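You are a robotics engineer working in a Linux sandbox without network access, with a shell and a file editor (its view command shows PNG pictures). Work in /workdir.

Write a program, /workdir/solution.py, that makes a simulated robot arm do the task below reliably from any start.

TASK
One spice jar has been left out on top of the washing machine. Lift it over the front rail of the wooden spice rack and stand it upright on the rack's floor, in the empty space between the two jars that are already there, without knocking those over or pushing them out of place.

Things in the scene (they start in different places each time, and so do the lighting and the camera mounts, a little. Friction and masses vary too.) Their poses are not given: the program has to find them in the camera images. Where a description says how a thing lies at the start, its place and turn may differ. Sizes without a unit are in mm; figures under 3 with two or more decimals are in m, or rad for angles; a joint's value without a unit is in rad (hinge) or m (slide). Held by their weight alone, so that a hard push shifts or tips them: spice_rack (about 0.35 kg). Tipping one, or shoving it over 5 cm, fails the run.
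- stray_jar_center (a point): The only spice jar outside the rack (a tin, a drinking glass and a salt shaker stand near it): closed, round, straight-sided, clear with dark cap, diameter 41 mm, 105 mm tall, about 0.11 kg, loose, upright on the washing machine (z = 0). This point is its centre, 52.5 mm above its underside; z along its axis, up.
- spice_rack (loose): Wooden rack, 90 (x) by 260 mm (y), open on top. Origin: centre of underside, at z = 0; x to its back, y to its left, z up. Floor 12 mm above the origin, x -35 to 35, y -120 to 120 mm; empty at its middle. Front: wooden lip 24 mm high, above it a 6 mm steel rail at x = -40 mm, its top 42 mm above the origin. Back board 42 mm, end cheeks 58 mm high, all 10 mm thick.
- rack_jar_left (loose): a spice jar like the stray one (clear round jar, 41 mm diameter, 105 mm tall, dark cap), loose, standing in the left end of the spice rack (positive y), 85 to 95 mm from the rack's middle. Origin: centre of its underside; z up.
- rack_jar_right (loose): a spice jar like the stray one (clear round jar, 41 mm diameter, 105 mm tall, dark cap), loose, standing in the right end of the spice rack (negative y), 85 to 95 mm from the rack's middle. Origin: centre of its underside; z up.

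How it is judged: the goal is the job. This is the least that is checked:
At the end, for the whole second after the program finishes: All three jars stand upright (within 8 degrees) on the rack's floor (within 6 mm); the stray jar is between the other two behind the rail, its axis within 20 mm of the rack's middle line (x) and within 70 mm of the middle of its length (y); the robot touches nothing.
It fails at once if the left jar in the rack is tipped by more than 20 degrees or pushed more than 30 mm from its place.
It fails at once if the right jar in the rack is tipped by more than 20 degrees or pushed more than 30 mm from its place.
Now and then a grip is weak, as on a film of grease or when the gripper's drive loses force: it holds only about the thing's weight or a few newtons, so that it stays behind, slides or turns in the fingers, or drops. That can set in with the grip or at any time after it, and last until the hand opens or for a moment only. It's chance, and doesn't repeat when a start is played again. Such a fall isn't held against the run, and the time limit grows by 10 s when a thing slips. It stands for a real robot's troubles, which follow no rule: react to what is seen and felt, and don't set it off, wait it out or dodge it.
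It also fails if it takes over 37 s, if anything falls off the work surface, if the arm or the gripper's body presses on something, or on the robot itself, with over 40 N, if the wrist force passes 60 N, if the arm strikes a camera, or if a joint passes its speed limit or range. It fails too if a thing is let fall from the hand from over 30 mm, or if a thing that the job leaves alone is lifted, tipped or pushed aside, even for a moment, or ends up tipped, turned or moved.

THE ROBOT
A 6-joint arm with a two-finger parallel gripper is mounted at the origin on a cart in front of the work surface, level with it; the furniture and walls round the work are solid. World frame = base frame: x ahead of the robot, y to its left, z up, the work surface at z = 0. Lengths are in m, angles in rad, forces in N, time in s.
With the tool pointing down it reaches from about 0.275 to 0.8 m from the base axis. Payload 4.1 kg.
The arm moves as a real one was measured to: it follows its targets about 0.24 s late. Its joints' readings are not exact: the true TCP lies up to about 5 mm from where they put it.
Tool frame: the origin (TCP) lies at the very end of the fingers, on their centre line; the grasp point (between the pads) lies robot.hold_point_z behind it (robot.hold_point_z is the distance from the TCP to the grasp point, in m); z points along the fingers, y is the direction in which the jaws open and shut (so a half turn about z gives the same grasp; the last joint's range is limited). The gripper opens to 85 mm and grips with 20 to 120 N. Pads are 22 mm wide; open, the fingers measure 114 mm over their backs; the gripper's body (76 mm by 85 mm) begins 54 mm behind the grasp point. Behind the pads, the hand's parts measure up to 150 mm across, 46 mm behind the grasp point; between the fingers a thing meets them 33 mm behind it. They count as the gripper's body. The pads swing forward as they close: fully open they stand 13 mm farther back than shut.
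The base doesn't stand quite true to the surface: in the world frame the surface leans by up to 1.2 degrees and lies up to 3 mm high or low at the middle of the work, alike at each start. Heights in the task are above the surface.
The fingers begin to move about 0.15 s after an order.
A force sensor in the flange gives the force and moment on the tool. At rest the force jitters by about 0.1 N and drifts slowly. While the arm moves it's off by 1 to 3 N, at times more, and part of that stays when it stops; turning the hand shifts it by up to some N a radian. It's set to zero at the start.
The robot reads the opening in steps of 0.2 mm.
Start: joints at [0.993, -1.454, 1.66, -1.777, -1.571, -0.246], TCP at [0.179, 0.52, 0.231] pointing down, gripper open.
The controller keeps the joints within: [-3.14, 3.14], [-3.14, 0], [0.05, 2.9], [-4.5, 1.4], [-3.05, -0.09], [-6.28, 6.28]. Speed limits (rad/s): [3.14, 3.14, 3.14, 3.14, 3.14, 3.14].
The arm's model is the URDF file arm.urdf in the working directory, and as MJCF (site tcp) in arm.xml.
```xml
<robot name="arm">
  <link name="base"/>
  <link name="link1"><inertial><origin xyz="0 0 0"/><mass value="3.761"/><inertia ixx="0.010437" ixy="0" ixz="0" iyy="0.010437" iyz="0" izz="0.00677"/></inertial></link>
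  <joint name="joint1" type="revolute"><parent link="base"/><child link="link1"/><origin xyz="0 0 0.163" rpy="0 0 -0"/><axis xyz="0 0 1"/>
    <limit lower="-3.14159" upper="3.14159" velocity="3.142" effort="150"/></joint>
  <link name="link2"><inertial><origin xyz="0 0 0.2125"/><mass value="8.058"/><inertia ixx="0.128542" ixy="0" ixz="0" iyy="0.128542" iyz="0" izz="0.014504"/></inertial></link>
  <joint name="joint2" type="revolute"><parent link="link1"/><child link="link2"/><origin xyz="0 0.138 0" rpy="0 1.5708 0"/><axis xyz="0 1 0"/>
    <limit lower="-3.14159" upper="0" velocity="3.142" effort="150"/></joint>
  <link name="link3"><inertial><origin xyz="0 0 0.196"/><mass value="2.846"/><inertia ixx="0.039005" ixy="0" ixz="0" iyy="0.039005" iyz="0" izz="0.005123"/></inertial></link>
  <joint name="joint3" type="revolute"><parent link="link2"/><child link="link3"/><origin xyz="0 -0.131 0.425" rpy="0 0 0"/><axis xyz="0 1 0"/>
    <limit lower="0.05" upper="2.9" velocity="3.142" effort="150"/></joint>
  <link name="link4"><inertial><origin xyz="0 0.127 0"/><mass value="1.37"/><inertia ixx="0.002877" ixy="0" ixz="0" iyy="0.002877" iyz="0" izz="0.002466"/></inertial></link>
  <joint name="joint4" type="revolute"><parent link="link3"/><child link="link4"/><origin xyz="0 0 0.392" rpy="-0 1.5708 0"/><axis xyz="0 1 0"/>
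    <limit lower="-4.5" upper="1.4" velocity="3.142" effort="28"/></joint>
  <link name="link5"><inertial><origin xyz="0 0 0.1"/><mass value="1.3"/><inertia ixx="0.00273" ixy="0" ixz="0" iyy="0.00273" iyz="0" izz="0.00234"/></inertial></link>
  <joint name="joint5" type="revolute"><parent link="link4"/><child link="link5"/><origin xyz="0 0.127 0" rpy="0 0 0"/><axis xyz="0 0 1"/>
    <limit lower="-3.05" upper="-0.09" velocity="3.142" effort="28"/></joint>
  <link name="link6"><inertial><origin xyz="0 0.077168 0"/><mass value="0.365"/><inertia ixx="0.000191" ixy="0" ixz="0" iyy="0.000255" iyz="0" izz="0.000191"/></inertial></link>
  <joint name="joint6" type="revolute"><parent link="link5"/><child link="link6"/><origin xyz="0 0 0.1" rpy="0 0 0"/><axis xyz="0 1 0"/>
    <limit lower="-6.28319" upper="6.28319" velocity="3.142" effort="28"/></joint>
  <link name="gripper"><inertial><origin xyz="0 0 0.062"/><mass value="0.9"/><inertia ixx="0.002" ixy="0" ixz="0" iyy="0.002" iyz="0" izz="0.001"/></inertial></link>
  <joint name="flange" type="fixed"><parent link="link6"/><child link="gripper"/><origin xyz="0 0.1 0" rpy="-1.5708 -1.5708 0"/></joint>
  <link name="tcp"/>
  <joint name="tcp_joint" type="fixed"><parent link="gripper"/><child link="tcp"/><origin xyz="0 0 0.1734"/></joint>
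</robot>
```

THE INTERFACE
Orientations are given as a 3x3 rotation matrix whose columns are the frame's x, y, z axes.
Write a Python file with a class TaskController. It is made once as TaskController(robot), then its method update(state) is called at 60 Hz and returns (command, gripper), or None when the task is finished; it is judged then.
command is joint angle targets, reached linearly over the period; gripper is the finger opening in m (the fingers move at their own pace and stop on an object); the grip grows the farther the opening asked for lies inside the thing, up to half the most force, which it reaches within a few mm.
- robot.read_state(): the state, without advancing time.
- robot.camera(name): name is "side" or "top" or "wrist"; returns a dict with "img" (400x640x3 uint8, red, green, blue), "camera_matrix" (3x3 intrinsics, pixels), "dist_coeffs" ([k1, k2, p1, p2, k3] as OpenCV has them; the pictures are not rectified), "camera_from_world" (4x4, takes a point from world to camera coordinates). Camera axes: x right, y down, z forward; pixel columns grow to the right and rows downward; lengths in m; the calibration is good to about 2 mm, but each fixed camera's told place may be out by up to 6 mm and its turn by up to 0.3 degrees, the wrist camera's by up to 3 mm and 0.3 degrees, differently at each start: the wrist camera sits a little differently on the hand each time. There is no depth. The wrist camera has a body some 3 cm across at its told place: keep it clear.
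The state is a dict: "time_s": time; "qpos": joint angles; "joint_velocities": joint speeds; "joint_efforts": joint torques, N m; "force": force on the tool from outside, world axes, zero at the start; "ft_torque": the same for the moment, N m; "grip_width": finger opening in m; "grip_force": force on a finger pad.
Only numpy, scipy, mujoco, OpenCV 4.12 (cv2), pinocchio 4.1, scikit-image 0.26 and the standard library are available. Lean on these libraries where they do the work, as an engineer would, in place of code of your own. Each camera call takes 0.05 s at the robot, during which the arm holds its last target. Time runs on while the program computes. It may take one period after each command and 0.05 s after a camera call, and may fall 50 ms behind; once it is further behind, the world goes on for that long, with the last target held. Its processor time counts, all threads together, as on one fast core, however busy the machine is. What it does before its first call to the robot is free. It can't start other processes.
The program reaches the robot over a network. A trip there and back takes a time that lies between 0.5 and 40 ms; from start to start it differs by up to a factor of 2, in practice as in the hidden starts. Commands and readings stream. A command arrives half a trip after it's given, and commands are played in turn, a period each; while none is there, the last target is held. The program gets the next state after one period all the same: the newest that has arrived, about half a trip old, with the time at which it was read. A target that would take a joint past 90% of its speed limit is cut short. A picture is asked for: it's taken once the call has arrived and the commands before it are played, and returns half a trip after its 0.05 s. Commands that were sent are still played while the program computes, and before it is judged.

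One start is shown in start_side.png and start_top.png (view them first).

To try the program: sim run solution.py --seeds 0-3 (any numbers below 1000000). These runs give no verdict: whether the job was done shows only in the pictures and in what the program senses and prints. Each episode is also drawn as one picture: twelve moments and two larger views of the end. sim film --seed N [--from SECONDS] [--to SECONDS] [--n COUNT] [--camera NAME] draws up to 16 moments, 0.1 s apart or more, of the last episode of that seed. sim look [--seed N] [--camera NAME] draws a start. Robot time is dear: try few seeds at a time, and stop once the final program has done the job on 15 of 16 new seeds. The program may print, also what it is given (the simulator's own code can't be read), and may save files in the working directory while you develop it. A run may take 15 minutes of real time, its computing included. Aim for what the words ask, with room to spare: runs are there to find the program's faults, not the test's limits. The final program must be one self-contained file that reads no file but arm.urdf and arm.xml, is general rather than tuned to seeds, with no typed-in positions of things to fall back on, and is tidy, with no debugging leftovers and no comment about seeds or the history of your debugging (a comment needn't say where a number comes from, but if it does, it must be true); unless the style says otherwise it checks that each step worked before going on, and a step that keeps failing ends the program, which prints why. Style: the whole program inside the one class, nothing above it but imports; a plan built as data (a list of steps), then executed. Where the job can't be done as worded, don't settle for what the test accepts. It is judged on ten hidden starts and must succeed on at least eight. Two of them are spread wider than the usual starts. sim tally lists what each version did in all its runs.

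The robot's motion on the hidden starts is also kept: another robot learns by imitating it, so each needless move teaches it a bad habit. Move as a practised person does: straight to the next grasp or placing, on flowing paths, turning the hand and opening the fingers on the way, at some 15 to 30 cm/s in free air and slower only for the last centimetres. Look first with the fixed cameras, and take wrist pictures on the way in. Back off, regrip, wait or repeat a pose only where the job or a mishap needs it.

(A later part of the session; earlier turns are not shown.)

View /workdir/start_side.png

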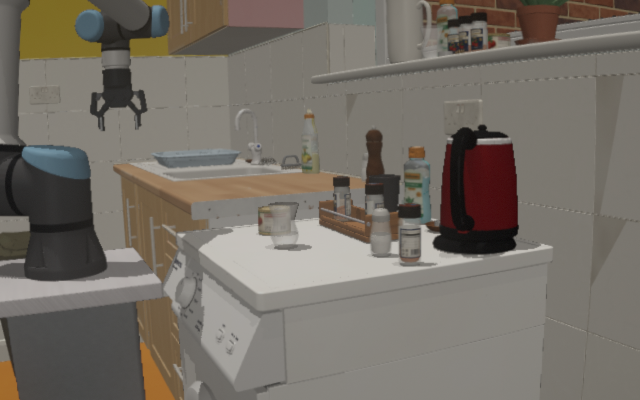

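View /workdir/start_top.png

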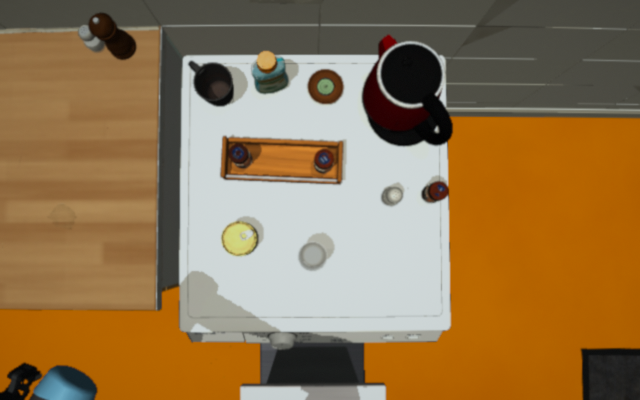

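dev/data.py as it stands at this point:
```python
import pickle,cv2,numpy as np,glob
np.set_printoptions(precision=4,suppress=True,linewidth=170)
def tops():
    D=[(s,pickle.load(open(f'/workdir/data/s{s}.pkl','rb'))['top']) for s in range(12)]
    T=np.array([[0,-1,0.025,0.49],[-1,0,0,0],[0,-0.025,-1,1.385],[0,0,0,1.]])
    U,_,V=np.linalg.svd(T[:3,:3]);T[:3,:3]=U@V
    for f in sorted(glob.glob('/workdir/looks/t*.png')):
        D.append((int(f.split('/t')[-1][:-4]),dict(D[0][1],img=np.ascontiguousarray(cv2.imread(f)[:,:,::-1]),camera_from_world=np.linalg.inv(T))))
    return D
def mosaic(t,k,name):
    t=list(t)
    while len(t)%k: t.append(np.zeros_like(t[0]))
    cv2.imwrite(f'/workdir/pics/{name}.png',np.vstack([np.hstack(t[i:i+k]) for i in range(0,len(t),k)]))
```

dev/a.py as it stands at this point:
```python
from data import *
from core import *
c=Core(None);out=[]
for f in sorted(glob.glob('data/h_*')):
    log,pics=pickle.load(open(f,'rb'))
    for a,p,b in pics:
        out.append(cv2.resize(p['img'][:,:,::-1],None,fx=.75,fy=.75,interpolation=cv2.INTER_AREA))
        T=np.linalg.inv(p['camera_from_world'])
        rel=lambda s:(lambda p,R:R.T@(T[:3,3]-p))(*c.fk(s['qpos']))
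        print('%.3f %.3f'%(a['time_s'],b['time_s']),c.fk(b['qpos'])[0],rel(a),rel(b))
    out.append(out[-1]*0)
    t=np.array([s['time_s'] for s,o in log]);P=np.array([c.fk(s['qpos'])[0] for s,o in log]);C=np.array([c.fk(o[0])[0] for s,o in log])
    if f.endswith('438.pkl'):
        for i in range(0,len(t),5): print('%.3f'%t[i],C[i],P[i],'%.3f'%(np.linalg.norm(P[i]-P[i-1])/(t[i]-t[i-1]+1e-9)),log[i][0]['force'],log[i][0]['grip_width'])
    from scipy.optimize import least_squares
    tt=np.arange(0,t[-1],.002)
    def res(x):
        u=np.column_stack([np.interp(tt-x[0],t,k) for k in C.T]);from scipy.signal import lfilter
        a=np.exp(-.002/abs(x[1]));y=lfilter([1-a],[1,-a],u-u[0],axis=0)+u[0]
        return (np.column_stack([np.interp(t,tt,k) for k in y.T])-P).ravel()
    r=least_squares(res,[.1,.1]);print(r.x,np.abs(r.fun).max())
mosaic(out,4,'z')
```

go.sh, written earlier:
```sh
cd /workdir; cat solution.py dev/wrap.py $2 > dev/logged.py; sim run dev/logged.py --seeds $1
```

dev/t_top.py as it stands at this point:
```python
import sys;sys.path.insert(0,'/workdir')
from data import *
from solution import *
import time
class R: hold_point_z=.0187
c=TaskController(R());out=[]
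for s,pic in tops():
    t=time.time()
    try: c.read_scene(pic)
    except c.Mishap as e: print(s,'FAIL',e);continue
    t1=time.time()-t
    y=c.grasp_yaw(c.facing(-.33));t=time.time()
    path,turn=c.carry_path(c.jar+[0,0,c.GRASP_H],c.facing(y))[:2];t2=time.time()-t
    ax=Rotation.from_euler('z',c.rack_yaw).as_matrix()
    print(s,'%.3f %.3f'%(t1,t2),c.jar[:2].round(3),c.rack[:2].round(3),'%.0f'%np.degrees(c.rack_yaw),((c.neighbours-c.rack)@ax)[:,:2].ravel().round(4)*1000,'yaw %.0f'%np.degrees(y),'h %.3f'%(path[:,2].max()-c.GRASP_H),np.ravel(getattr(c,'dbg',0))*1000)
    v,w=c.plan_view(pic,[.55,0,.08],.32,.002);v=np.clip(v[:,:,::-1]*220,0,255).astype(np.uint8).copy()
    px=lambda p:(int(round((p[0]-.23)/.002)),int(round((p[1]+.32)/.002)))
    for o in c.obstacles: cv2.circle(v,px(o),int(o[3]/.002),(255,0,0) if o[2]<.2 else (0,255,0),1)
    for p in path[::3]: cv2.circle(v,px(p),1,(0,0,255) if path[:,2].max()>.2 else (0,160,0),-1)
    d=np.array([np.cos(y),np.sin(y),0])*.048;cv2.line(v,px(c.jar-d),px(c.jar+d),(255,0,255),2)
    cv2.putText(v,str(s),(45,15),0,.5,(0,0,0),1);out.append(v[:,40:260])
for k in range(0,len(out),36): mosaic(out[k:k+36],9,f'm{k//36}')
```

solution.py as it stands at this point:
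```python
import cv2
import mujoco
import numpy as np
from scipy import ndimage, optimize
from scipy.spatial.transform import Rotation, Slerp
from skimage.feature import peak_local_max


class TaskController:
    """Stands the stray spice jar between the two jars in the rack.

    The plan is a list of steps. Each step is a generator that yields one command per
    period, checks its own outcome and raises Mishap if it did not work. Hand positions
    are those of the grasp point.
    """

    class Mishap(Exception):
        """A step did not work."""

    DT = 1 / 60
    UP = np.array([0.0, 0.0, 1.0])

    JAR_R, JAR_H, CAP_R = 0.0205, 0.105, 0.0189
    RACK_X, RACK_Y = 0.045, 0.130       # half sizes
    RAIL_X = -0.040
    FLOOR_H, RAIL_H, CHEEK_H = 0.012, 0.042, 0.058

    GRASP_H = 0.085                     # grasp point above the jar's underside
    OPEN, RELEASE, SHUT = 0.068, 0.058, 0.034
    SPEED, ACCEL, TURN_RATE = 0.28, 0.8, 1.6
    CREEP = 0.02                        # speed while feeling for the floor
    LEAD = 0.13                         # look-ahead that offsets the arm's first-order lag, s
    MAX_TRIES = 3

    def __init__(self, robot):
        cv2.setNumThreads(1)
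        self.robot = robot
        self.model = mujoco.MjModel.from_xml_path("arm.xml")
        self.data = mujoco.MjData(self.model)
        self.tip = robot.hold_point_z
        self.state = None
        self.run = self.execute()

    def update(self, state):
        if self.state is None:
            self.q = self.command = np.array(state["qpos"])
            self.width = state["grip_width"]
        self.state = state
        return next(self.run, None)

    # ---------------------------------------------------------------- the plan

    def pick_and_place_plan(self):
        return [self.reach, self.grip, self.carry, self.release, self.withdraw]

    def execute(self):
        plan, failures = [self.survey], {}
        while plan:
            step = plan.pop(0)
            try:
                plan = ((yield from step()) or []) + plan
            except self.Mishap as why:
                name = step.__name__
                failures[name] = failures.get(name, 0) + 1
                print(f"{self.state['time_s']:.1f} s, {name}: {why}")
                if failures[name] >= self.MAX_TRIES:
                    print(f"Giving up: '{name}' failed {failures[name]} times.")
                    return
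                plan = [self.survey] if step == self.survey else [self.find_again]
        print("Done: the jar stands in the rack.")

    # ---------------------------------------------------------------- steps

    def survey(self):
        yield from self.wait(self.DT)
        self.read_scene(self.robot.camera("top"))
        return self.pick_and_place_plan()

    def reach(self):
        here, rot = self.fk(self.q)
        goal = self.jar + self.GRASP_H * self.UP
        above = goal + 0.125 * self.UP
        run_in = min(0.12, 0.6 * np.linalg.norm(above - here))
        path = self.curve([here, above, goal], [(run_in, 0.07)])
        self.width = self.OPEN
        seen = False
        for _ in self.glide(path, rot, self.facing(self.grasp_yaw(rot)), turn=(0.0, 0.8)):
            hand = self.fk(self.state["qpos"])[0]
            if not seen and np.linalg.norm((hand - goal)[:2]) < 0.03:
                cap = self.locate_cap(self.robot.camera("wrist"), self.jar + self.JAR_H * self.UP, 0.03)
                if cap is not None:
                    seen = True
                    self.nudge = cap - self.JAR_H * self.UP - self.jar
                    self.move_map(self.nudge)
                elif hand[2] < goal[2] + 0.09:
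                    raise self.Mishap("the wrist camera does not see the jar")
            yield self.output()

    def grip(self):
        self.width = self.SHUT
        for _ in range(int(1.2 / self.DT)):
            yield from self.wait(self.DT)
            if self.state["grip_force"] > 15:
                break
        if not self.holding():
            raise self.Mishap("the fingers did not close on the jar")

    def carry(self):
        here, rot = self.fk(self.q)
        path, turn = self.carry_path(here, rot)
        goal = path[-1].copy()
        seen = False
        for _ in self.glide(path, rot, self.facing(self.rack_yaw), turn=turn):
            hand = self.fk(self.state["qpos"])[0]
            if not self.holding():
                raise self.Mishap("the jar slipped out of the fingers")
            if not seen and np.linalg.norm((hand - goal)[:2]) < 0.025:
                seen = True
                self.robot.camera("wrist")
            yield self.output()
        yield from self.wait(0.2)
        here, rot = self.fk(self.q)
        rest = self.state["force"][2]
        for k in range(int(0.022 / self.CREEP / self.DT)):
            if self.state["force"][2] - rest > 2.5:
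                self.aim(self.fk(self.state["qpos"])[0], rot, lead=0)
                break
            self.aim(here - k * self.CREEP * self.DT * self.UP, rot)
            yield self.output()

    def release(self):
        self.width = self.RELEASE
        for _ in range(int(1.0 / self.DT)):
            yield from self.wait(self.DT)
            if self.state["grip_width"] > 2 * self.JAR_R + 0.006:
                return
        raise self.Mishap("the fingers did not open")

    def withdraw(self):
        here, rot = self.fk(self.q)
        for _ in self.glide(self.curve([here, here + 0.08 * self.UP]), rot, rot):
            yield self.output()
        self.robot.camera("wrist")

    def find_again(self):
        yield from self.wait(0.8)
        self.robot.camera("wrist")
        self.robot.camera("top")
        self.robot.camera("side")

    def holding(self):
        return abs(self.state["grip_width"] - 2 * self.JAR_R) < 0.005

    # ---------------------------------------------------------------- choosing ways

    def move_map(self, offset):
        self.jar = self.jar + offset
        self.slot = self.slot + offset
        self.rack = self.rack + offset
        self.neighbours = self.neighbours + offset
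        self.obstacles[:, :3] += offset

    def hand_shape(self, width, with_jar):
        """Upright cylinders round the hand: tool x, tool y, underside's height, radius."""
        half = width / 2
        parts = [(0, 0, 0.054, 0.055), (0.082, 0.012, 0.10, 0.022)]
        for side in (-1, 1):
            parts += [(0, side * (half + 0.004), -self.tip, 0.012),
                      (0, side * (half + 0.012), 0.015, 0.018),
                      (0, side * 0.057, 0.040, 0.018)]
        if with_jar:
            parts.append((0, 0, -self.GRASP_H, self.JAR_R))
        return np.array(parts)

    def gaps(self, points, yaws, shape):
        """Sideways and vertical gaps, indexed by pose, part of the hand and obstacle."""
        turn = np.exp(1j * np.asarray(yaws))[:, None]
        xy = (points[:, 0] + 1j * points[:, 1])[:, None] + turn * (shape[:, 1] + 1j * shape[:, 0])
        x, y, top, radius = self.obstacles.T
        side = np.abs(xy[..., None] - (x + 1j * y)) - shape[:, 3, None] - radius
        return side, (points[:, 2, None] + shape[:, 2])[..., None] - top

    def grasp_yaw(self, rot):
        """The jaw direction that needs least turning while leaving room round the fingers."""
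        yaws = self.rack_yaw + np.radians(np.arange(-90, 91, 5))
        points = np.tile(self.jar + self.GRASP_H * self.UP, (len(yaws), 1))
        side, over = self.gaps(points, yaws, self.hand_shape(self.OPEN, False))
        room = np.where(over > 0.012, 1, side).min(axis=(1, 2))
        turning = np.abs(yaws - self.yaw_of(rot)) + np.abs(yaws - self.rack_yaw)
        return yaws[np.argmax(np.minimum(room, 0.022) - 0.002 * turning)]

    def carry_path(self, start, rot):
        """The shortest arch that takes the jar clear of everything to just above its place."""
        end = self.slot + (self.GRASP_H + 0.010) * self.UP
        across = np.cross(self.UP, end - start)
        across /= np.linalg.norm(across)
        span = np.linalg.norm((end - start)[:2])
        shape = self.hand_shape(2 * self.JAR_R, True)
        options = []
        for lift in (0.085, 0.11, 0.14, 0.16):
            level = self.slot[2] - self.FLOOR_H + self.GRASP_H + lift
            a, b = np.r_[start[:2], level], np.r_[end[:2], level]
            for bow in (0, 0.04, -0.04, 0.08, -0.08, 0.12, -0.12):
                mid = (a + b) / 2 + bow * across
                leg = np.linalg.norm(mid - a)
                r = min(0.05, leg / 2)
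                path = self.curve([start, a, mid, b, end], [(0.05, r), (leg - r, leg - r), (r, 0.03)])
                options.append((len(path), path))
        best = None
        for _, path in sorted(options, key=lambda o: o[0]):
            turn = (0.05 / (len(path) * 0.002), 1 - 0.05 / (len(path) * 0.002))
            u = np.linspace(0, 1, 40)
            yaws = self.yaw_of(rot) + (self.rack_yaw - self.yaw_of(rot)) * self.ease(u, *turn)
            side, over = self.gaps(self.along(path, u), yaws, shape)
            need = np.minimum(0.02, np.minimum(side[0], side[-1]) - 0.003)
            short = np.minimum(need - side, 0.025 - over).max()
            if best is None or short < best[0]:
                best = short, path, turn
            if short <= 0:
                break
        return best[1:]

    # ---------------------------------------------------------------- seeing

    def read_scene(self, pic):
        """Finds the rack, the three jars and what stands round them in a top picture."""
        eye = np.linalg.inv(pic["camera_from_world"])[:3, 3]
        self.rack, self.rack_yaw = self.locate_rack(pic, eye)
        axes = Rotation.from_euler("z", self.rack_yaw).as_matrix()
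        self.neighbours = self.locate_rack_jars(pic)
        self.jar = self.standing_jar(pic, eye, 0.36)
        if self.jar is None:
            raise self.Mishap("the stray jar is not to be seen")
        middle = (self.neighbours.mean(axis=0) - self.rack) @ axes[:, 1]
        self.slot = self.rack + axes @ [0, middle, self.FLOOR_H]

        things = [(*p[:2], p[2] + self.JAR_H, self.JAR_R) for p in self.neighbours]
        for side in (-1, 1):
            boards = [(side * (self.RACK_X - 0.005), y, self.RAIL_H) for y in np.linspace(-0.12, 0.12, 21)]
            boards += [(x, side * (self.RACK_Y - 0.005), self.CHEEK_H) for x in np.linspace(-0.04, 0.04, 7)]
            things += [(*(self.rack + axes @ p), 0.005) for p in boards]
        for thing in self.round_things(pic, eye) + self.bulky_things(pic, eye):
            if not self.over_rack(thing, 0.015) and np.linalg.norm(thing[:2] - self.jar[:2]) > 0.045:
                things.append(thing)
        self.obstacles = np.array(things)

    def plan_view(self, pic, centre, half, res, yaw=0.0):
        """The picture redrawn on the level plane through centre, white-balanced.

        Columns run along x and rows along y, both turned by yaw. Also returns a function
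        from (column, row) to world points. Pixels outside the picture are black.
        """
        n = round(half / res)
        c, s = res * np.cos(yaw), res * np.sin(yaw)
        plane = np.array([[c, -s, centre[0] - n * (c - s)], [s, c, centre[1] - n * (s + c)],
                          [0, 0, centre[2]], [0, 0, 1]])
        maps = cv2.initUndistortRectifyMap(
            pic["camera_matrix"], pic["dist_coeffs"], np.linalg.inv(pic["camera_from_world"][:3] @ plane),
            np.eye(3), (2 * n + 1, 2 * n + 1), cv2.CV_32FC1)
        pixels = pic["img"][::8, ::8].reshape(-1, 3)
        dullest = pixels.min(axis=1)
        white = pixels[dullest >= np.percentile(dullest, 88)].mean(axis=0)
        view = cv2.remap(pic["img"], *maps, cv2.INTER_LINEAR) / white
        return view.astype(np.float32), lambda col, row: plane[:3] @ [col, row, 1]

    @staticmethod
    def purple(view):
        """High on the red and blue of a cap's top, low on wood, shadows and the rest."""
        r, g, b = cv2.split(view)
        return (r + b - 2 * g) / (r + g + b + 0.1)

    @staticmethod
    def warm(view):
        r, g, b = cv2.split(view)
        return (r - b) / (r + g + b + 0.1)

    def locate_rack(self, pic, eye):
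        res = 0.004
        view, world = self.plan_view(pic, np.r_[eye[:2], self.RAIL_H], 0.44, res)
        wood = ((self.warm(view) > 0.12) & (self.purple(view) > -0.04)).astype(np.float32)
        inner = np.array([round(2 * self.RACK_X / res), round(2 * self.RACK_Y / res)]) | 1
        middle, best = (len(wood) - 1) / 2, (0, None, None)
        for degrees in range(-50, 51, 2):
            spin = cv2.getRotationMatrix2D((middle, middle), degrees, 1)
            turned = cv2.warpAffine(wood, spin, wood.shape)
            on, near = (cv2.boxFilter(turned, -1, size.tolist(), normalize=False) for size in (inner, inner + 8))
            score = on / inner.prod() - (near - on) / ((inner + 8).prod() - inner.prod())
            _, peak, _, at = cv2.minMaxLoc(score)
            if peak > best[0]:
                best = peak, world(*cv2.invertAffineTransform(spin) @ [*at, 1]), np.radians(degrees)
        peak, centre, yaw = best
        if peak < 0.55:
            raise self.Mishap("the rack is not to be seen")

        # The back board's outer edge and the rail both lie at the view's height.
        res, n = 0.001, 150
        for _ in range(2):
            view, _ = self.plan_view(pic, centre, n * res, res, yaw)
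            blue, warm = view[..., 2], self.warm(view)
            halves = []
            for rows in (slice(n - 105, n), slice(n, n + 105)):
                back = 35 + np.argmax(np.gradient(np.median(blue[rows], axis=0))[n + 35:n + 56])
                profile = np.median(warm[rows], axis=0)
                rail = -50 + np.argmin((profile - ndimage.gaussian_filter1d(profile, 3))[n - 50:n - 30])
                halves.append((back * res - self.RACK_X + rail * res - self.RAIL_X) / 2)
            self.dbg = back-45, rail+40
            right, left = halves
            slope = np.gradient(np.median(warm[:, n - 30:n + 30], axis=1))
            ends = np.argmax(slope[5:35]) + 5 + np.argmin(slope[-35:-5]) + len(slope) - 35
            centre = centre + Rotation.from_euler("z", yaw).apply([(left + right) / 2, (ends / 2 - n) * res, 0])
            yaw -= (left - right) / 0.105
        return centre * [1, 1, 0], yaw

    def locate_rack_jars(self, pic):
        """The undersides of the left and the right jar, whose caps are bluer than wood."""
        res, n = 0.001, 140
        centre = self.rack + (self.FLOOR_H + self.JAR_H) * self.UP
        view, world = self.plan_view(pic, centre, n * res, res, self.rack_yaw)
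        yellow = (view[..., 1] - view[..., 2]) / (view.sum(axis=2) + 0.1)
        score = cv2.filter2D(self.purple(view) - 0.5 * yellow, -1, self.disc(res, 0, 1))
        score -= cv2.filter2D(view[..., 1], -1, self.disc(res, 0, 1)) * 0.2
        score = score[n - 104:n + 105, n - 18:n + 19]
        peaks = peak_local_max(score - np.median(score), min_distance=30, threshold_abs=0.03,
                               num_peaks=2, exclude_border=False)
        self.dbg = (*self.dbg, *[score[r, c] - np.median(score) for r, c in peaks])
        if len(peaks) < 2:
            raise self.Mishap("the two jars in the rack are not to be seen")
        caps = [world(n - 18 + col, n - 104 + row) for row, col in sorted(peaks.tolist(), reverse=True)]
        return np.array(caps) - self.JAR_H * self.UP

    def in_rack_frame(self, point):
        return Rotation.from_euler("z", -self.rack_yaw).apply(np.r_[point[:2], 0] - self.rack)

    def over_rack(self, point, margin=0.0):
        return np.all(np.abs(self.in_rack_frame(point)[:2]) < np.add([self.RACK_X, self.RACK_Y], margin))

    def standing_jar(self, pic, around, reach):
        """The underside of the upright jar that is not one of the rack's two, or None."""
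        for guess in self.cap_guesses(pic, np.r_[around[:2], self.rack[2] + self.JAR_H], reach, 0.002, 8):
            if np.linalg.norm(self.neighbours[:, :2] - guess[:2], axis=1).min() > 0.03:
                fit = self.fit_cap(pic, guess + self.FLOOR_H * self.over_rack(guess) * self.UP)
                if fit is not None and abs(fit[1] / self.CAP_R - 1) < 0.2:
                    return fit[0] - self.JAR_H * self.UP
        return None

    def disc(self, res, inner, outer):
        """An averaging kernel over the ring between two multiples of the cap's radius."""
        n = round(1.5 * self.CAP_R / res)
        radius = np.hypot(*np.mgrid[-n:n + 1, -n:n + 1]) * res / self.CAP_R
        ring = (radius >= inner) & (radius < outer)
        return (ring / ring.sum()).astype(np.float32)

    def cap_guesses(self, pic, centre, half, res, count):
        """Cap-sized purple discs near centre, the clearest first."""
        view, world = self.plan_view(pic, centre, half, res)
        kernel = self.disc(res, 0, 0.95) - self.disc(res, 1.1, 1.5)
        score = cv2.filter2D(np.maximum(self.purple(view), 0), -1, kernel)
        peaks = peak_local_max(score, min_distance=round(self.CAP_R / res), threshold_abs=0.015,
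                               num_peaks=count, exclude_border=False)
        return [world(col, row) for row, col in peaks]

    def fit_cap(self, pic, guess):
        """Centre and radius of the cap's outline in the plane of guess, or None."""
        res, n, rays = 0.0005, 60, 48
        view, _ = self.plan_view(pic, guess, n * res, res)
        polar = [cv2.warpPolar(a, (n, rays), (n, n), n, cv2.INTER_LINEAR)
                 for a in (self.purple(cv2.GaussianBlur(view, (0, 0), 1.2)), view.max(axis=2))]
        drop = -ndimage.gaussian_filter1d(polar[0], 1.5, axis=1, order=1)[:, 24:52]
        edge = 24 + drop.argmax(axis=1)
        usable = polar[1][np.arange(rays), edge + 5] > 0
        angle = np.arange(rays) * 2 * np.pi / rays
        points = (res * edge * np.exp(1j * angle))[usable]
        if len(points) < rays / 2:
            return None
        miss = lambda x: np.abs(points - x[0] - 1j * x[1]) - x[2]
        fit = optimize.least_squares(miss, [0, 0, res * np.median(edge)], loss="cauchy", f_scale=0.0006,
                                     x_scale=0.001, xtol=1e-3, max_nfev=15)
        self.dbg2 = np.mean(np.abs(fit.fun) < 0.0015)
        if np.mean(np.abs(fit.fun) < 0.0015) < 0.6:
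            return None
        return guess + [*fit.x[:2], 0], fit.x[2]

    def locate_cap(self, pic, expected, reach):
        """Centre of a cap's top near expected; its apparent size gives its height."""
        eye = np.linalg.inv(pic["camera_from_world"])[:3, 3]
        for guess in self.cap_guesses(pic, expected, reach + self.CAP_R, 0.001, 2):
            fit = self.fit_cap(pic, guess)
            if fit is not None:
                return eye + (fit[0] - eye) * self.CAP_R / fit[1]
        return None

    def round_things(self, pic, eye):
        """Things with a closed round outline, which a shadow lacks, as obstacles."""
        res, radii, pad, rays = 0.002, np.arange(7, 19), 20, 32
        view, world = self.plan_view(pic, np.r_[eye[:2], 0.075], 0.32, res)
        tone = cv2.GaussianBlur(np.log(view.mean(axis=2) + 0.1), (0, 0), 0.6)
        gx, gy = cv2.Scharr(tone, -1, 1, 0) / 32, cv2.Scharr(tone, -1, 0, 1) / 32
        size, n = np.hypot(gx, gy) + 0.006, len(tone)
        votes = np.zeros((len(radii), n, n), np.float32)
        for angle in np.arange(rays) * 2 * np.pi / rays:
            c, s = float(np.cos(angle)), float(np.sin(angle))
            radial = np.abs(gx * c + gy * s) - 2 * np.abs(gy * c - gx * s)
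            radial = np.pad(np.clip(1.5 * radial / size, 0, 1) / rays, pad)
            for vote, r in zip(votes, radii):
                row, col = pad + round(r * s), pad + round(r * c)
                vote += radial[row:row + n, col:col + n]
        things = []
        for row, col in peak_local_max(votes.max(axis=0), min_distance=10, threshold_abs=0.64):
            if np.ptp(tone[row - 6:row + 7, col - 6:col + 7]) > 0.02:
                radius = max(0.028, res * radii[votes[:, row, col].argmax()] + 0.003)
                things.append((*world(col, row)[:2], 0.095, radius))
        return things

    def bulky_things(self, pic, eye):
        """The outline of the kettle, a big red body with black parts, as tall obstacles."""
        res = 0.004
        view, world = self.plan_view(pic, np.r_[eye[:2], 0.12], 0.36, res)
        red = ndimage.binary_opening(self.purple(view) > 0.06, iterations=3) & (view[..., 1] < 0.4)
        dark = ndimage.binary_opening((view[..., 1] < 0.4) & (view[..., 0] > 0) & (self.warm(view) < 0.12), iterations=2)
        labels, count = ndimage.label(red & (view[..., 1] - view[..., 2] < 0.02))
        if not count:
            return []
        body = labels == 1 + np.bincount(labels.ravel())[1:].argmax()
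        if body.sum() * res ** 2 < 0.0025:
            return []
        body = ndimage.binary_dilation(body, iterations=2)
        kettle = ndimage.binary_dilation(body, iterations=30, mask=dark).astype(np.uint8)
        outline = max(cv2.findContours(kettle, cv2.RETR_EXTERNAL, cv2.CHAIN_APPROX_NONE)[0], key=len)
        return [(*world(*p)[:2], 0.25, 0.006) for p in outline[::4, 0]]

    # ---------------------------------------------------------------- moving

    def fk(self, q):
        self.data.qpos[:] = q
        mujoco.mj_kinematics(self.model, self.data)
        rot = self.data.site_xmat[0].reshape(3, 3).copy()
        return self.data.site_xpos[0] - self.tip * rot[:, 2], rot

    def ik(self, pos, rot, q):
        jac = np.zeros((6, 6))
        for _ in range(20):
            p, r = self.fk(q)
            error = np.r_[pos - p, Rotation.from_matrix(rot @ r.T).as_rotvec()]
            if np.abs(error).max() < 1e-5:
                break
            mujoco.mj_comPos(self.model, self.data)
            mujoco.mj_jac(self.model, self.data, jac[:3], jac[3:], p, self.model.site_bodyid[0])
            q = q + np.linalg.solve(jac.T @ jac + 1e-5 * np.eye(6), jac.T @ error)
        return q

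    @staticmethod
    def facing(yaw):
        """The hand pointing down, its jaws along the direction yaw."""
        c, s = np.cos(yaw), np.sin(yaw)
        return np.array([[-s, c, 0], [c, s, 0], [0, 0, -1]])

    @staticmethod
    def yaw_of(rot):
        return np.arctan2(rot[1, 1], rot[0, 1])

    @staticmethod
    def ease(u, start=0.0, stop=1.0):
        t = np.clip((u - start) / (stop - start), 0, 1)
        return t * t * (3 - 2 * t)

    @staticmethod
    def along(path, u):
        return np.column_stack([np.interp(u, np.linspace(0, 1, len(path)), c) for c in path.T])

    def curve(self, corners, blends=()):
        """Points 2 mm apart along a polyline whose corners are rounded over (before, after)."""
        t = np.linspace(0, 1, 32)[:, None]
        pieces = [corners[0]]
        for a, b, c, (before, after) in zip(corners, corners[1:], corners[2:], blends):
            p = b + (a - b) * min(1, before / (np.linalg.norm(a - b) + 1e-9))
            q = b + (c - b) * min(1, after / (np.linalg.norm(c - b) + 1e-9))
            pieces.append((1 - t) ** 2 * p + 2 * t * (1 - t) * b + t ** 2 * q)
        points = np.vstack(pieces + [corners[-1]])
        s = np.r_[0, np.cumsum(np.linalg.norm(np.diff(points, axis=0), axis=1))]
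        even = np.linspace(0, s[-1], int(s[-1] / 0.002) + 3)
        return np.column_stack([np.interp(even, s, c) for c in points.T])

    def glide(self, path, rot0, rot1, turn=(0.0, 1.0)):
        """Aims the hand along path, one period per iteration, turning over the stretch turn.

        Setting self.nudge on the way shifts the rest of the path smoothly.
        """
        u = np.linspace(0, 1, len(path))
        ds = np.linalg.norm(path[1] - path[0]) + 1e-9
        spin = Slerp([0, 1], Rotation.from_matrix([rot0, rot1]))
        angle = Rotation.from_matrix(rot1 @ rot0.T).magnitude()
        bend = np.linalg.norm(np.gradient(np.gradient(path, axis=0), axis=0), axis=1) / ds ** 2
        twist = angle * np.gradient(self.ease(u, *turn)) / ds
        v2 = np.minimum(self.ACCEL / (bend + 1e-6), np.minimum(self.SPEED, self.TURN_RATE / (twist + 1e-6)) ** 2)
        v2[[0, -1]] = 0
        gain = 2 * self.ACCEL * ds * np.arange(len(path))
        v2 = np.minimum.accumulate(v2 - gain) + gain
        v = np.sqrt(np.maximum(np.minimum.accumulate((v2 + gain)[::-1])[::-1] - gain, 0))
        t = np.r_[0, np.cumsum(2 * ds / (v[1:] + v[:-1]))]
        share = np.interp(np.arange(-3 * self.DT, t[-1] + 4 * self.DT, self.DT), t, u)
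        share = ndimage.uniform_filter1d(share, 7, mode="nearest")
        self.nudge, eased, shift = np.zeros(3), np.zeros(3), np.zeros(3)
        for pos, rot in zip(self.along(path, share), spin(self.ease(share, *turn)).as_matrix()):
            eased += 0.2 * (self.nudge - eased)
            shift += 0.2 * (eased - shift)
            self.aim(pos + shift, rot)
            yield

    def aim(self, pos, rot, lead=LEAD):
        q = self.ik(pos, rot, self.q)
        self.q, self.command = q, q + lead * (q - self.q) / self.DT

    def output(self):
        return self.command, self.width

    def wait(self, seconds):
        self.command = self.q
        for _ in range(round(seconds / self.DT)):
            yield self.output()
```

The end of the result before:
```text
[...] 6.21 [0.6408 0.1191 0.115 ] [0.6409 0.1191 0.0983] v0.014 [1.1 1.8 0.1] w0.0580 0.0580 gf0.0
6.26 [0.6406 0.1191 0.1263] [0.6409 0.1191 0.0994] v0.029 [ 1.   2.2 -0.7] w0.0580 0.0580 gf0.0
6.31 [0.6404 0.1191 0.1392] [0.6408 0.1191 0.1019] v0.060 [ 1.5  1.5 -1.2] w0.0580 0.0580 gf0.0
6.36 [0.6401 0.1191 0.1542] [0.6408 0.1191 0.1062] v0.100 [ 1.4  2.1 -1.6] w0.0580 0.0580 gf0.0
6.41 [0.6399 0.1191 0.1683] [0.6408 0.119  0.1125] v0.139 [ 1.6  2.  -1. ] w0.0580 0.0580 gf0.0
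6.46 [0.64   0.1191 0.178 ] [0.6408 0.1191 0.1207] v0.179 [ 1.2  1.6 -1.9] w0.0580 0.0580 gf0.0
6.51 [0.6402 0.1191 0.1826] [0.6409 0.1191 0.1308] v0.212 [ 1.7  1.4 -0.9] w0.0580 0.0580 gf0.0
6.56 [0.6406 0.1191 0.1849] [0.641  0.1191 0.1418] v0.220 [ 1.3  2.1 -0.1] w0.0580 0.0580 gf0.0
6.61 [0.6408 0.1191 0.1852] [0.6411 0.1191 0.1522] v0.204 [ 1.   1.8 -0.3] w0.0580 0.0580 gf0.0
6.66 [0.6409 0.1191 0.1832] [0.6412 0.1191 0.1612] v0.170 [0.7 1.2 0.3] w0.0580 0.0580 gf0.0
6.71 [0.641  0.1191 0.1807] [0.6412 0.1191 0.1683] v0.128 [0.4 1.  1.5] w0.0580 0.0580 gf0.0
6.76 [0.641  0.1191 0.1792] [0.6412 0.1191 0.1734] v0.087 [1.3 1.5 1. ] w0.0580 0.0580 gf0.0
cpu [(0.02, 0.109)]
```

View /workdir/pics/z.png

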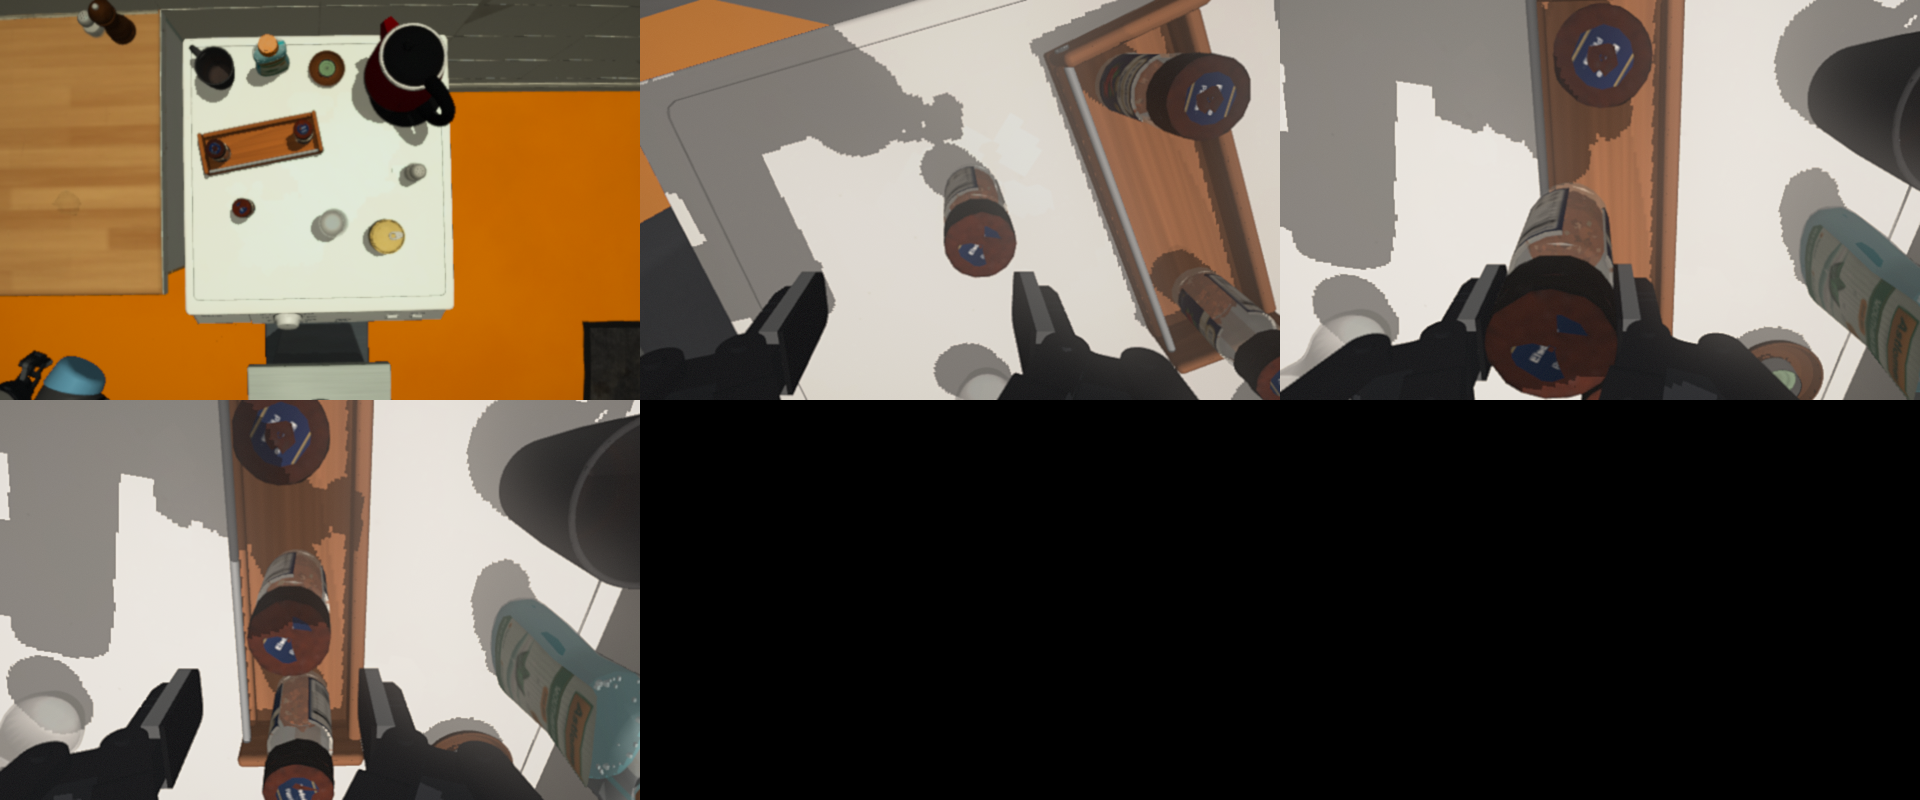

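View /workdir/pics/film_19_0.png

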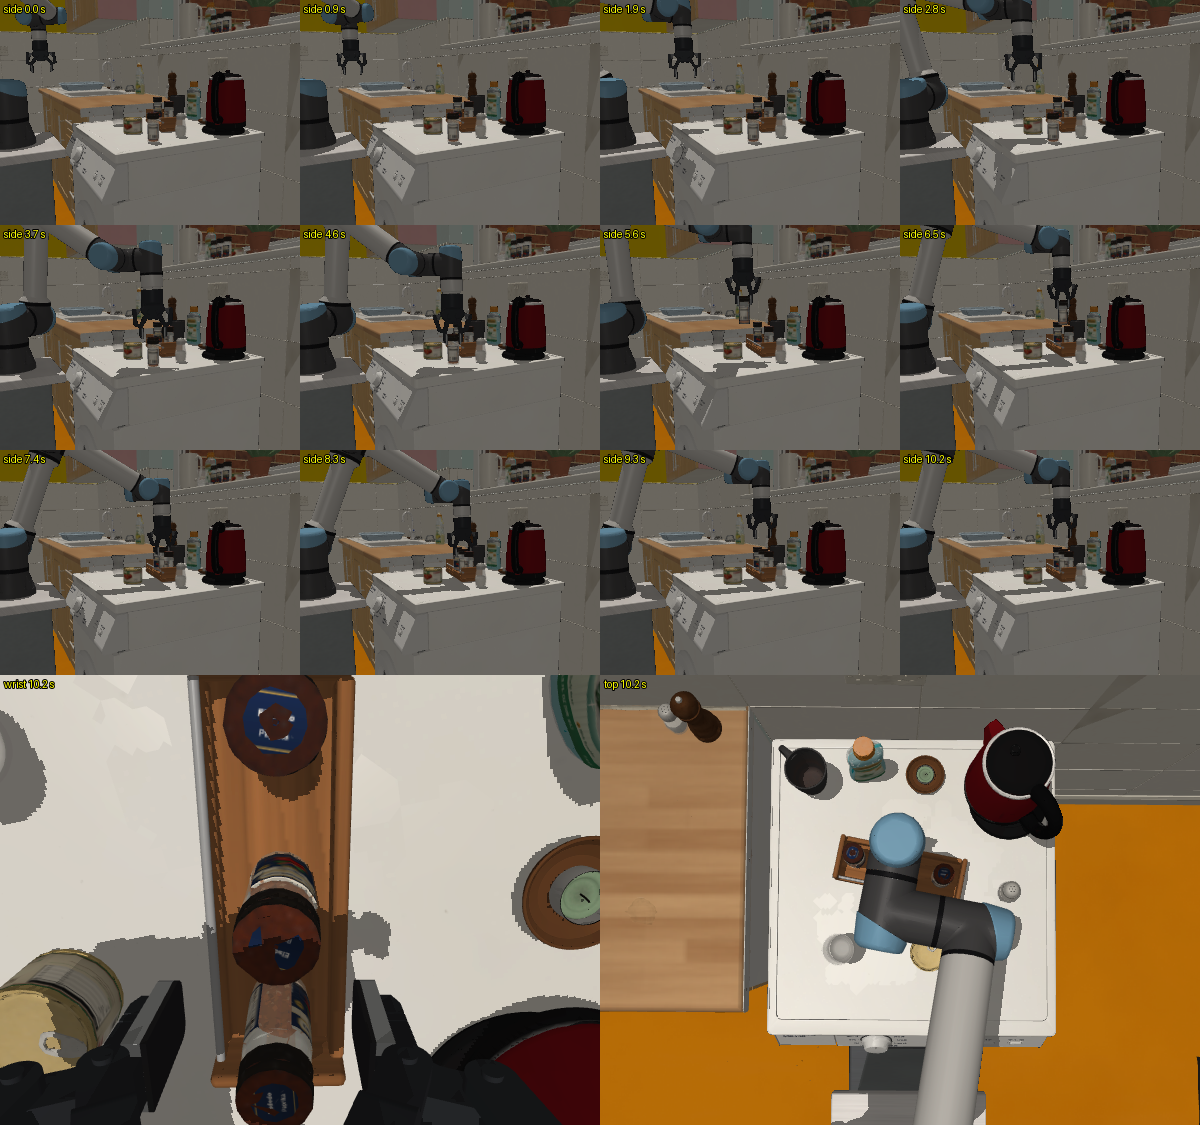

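```bash
cd /workdir; cat > dev/a4.py <<'E'
import sys;sys.path.insert(0,'/workdir')
from data import *
from solution import *
class R: hold_point_z=.0187
c=TaskController(R())
M=None
for f in sorted(glob.glob('data/r_*')):
    log,pics,v=pickle.load(open(f,'rb'))
    z=min(c.fk(s['qpos'])[0][2] for s,o,_ in log if np.linalg.norm(c.fk(s['qpos'])[0][:2]-v['slot'][:2])<.01)
    print(f,'jar',v['jar'],'contact err %.4f'%(z-v['slot'][2]-.085))
    W=[p for p in pics if p[0]=='wrist']
    n,s,p=W[1];T=np.linalg.inv(p['camera_from_world']);rot=c.fk(s['qpos'])[1];hand=T[:3,3]-rot@[.0819,.0123,-.1228]
    print(' held',c.locate_cap(p,hand+[0,0,.02],.02)-hand,c.dbg2)
    for n,s,p in W[1:]:
        l=c.locate_cap(p,v['neighbours'][0]+[0,0,.105],.02);print(' left',None if l is None else l-v['neighbours'][0]-[0,0,.105],c.dbg2)
    print(' final',c.locate_cap(p,v['slot']+[0,0,.105],.02)-v['slot']-[0,0,.105])
d=pickle.load(open('data/s3.pkl','rb'))
vw,w=c.plan_view(d['top'],[.72,.05,.15],.2,.0005);cv2.imwrite('pics/z.png',vw[:,:,::-1]*220)
E
python3 dev/a4.py; sim film --seed 3 --from 5 --to 7 --n 4 --camera side
```

View /workdir/pics/z.png

```text
data/r_0.442_-0.225.pkl jar [ 0.4408 -0.2247  0.0009] contact err -0.0005
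 held [ 0.0019 -0.0003  0.0196] 1.0
 left [-0.0025  0.0008  0.0009] 1.0
 left [-0.0019  0.0009  0.0001] 0.918918918918919
 final [0.0022 0.0006 0.0033]
data/r_0.499_0.159.pkl jar [0.5005 0.1574 0.0026] contact err -0.0021
 held [-0.0009  0.0008  0.0202] 1.0
 left None 0.5675675675675675
 left [ 0.0009 -0.0026  0.0045] 0.7352941176470589
 final [-0.0007 -0.      0.    ]
data/r_0.509_0.030.pkl jar [0.5085 0.0393 0.0003] contact err -0.0015
 held [0.0011 0.0013 0.0217] 0.975609756097561
 left [ 0.0011 -0.0013  0.0034] 0.9705882352941176
 left [ 0.0016 -0.0011  0.0036] 0.975
 final [0.0007 0.0006 0.0018]
data/r_0.563_0.169.pkl jar [0.5583 0.172  0.001 ] contact err -0.0022
 held [0.0015 0.0013 0.0213] 0.9523809523809523
 left [ 0.0007 -0.0025  0.0002] 1.0
 left [ 0.0006 -0.0021  0.0013] 1.0
 final [0.002  0.0015 0.003 ]
picture: /workdir/pics/part_0_3.png
[ WARN:0@0.457] global loadsave.cpp:1063 imwrite_ Unsupported depth image for selected encoder is fallbacked to CV_8U.
```

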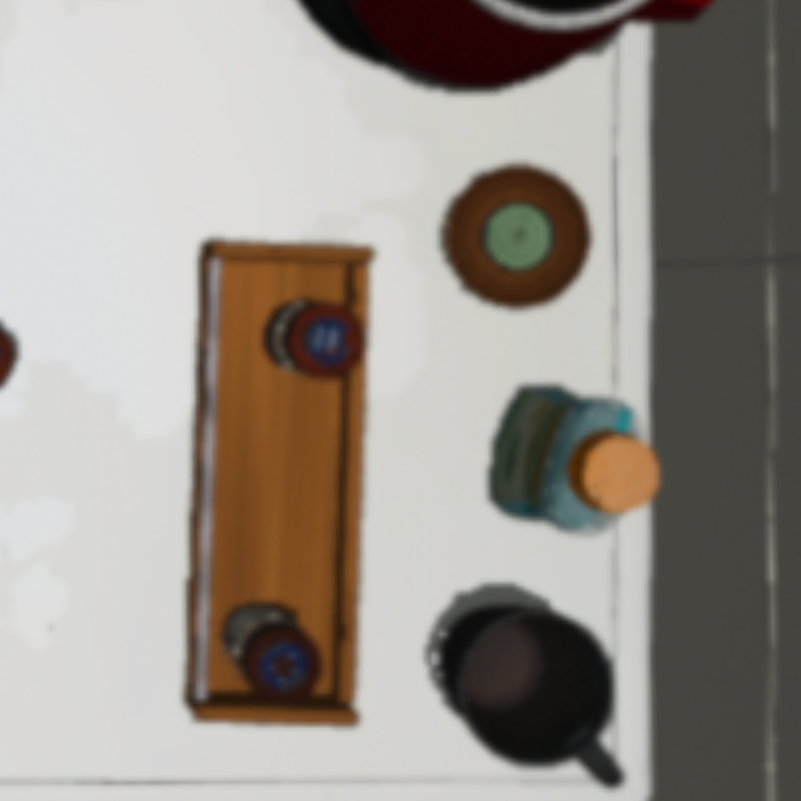

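```bash
cd /workdir; python3 - <<'E'
s=open('solution.py').read()
a=s.index("    def survey(self):");b=s.index("    # ---------------------------------------------------------------- choosing ways")
s=s[:a]+'''    def survey(self):
        """Looks at the scene before moving."""
        yield from self.wait(self.DT)
        hand, rot = self.fk(self.state["qpos"])
        self.mount = (self.eye(self.robot.camera("wrist")) - hand) @ rot
        self.read_scene(self.robot.camera("top"))
        return self.pick_and_place_plan()

    def reach(self):
        """Comes down round the jar, correcting the aim from a wrist picture on the way."""
        here, rot = self.fk(self.q)
        goal = self.jar + self.GRASP_H * self.UP
        above = np.r_[goal[:2], max(goal[2] + 0.05, min(goal[2] + 0.125, here[2]))]
        run_in = min(0.12, np.linalg.norm(above - here))
        path = self.curve([here, above, goal], [(run_in, above[2] - goal[2] - 0.05)])
        self.width = self.OPEN
        seen = False
        for _ in self.glide(path, rot, self.facing(self.grasp_yaw(rot)), turn=(0.0, 0.8)):
            hand = self.hand()
            if not seen and np.linalg.norm((hand - goal)[:2]) < 0.035:
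                cap = self.locate_cap(self.robot.camera("wrist"), self.jar + self.JAR_H * self.UP, 0.03)
                if cap is not None:
                    seen = True
                    self.nudge = cap - self.JAR_H * self.UP - self.jar
                    self.move_map(self.nudge)
                elif hand[2] < goal[2] + 0.095:
                    raise self.Mishap("the wrist camera does not see the jar")
            if self.pressed(15):
                raise self.Mishap("the hand ran into something")
            yield self.output()

    def grip(self):
        self.width = self.SHUT
        for _ in range(round(1.0 / self.DT)):
            yield from self.wait(self.DT)
            if self.state["grip_force"] > 15:
                break
        if not self.holding():
            raise self.Mishap("the fingers did not close on the jar")

    def carry(self):
        """Lifts the jar over the rail and lowers it until it meets the rack's floor."""
        here, rot = self.fk(self.q)
        path, turn = self.carry_path(here, rot)
        seen = False
        for _ in self.glide(path, rot, self.facing(self.rack_yaw), turn=turn, creep=2 * self.FEEL):
            hand = self.hand()
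            if not self.holding():
                raise self.Mishap("the jar slipped out of the fingers")
            if not seen and np.linalg.norm((hand - path[-1])[:2]) < 0.03:
                seen = True
                self.nudge = self.aim_for_gap(self.robot.camera("wrist"))
            if self.pressed(3 if self.creeping else 8):
                if seen and hand[2] < path[-1, 2] + self.nudge[2] + self.FEEL + 0.022:
                    self.halt()
                    return
                raise self.Mishap("the jar ran into something")
            yield self.output()

    def release(self):
        self.width = self.RELEASE
        for _ in range(round(1.0 / self.DT)):
            yield from self.wait(self.DT)
            if self.state["grip_width"] > 2 * self.JAR_R + 0.003:
                return
        raise self.Mishap("the fingers did not open")

    def withdraw(self):
        """Rises clear of the jar and checks that it stands in the gap."""
        here, rot = self.fk(self.q)
        for _ in self.glide(self.curve([here, here + 0.07 * self.UP]), rot, rot):
            yield self.output()
        cap = self.locate_cap(self.robot.camera("wrist"), self.slot + self.JAR_H * self.UP, 0.03)
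        print(cap - self.slot)
        if cap is None or not self.in_place(cap - self.JAR_H * self.UP):
            raise self.Mishap("the jar does not stand in the gap")

    def find_again(self):
        for k in range(3):
            yield from self.wait(0.4)
            self.robot.camera("wrist")
            self.robot.camera("top")
            self.robot.camera("side")

    # ---------------------------------------------------------------- checks

    def holding(self):
        return abs(self.state["grip_width"] - 2 * self.JAR_R) < 0.004

    def pressed(self, newtons):
        """Whether the upward force has risen by newtons over what it was a moment ago."""
        return self.forces[-1] - np.median(self.forces) > newtons

    def in_place(self, jar):
        off = self.in_rack_frame(jar) - self.in_rack_frame(self.slot)
        return abs(off[0]) < 0.016 and abs(off[1]) < 0.03 and abs(jar[2] - self.slot[2]) < 0.009

    def aim_for_gap(self, pic):
        """The shift that makes up for where the left jar is seen and how the held one sits."""
        expected = self.neighbours[0] + self.JAR_H * self.UP
        fit = self.fit_cap(pic, expected)
        shift = np.zeros(3) if fit is None else fit[0] - expected
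        self.move_map(shift)
        hand = self.eye(pic) - self.fk(self.state["qpos"])[1] @ self.mount
        expected = hand + (self.JAR_H - self.GRASP_H) * self.UP
        cap = self.locate_cap(pic, expected, 0.025)
        print(shift, None if cap is None else cap - expected)
        if cap is None:
            return shift
        sag = max(0.0, expected[2] - cap[2])
        return shift + np.r_[(expected - cap)[:2], sag]

'''+s[b:]
s=s.replace('''        self.state = state
''','''        self.state = state
        self.forces.append(state["force"][2])
''').replace('''        self.state = None
''','''        self.state = None
        self.forces = deque(maxlen=20)
''').replace("import cv2\n","from collections import deque\n\nimport cv2\n",1)
s=s.replace("(self.GRASP_H + 0.010) * self.UP","(self.GRASP_H - self.FEEL) * self.UP")
s=s.replace("    LEAD = 0.13 ","    FEEL = 0.007                        # the floor is felt for this far above and below\n    LEAD = 0.12 ")
s=s.replace("(0.082, 0.012, 0.10, 0.022)","(*self.mount[:2], -self.mount[2] - 0.022, 0.022)")
s=s.replace('''        eye = np.linalg.inv(pic["camera_from_world"])[:3, 3]''','''        eye = self.eye(pic)''')
s=s.replace('''    def plan_view(''','''    @staticmethod
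    def eye(pic):
        return np.linalg.inv(pic["camera_from_world"])[:3, 3]

    def plan_view(''')
s=s.replace("turn=(0.0, 1.0)):","turn=(0.0, 1.0), creep=0.0):")
s=s.replace('''        v2[[0, -1]] = 0
''','''        left = ds * np.arange(len(path))[::-1]
        if creep:
            v2 = np.minimum(v2, (self.CREEP + 4.5 * np.maximum(left - creep, 0)) ** 2)
        v2[[0, -1]] = 0
''')
a=s.index("        for pos, rot in zip(self.along(path, share)");b=s.index("    def output(self)")
s=s[:a]+'''        rots = spin(self.ease(share, *turn)).as_matrix()
        to_go = (1 - share) / (np.gradient(share) / self.DT + 1e-9)
        for done, pos, rot, lead in zip(share, self.along(path, share), rots, np.minimum(self.LEAD, to_go)):
            eased += 0.2 * (self.nudge - eased)
            shift += 0.2 * (eased - shift)
            self.creeping = (1 - done) * left[0] < creep + 0.005
            q = self.ik(pos + shift, rot, self.q)
            self.q, self.command = q, q + lead * (q - self.q) / self.DT
            yield

    def hand(self):
        return self.fk(self.state["qpos"])[0]

    def halt(self):
        """Holds the arm where it is now."""
        self.q = self.command = np.array(self.state["qpos"])

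'''+s[b:]
s=s.replace("0.068, 0.058, 0.034","0.068, 0.058, 0.0385")
open('solution.py','w').write(s)
E
sed -i 's/^c=TaskController(R());out/c=TaskController(R());c.mount=np.array([.0819,.0123,-.1228]);out/' dev/t_top.py
bash dev/go.sh 4-11 | grep -v drawn
```

```text
seed 4: ran (6.53 s, 0.07 s of it while the program computed)
  peaks (forces smoothed over 0.04 s; joint_speed as a share of its limit): {'wrist_N': 7.61, 'joint_speed': 0.18}
  printed:
    3.5 s, carry: the jar ran into something
    Done: the jar stands in the rack.
    log 0.572_0.140
seed 5: ran (7.24 s, 0.06 s of it while the program computed)
  peaks (forces smoothed over 0.04 s; joint_speed as a share of its limit): {'wrist_N': 11.24, 'joint_speed': 0.31}
  printed:
    4.2 s, carry: the jar ran into something
    Done: the jar stands in the rack.
    log 0.384_-0.216
seed 6: ran (6.55 s, 0.06 s of it while the program computed)
  peaks (forces smoothed over 0.04 s; joint_speed as a share of its limit): {'wrist_N': 8.75, 'joint_speed': 0.38}
  printed:
    3.5 s, carry: the jar ran into something
    Done: the jar stands in the rack.
    log 0.519_0.069
seed 7: ran (6.98 s, 0.07 s of it while the program computed)
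  peaks (forces smoothed over 0.04 s; joint_speed as a share of its limit): {'wrist_N': 9.44, 'joint_speed': 0.24}
  printed:
    4.0 s, carry: the jar ran into something
    Done: the jar stands in the rack.
    log 0.491_-0.092
seed 8: ran (6.49 s, 0.05 s of it while the program computed)
  peaks (forces smoothed over 0.04 s; joint_speed as a share of its limit): {'wrist_N': 12.48, 'joint_speed': 0.23}
  printed:
    3.5 s, carry: the jar ran into something
    Done: the jar stands in the rack.
    log 0.429_0.021
seed 9: ran (6.59 s, 0.06 s of it while the program computed)
  peaks (forces smoothed over 0.04 s; joint_speed as a share of its limit): {'wrist_N': 9.54, 'joint_speed': 0.2}
  printed:
    3.5 s, carry: the jar ran into something
    Done: the jar stands in the rack.
    log 0.522_0.064
seed 10: ran (7.33 s, 0.06 s of it while the program computed)
  peaks (forces smoothed over 0.04 s; joint_speed as a share of its limit): {'wrist_N': 9.86, 'joint_speed': 0.3}
  printed:
    4.3 s, carry: the jar ran into something
    Done: the jar stands in the rack.
    log 0.385_-0.240
seed 11: ran (6.45 s, 0.06 s of it while the program computed)
  peaks (forces smoothed over 0.04 s; joint_speed as a share of its limit): {'wrist_N': 11.78, 'joint_speed': 0.24}
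  printed:
    3.4 s, carry: the jar ran into something
    Done: the jar stands in the rack.
    log 0.437_0.043
8 run
```

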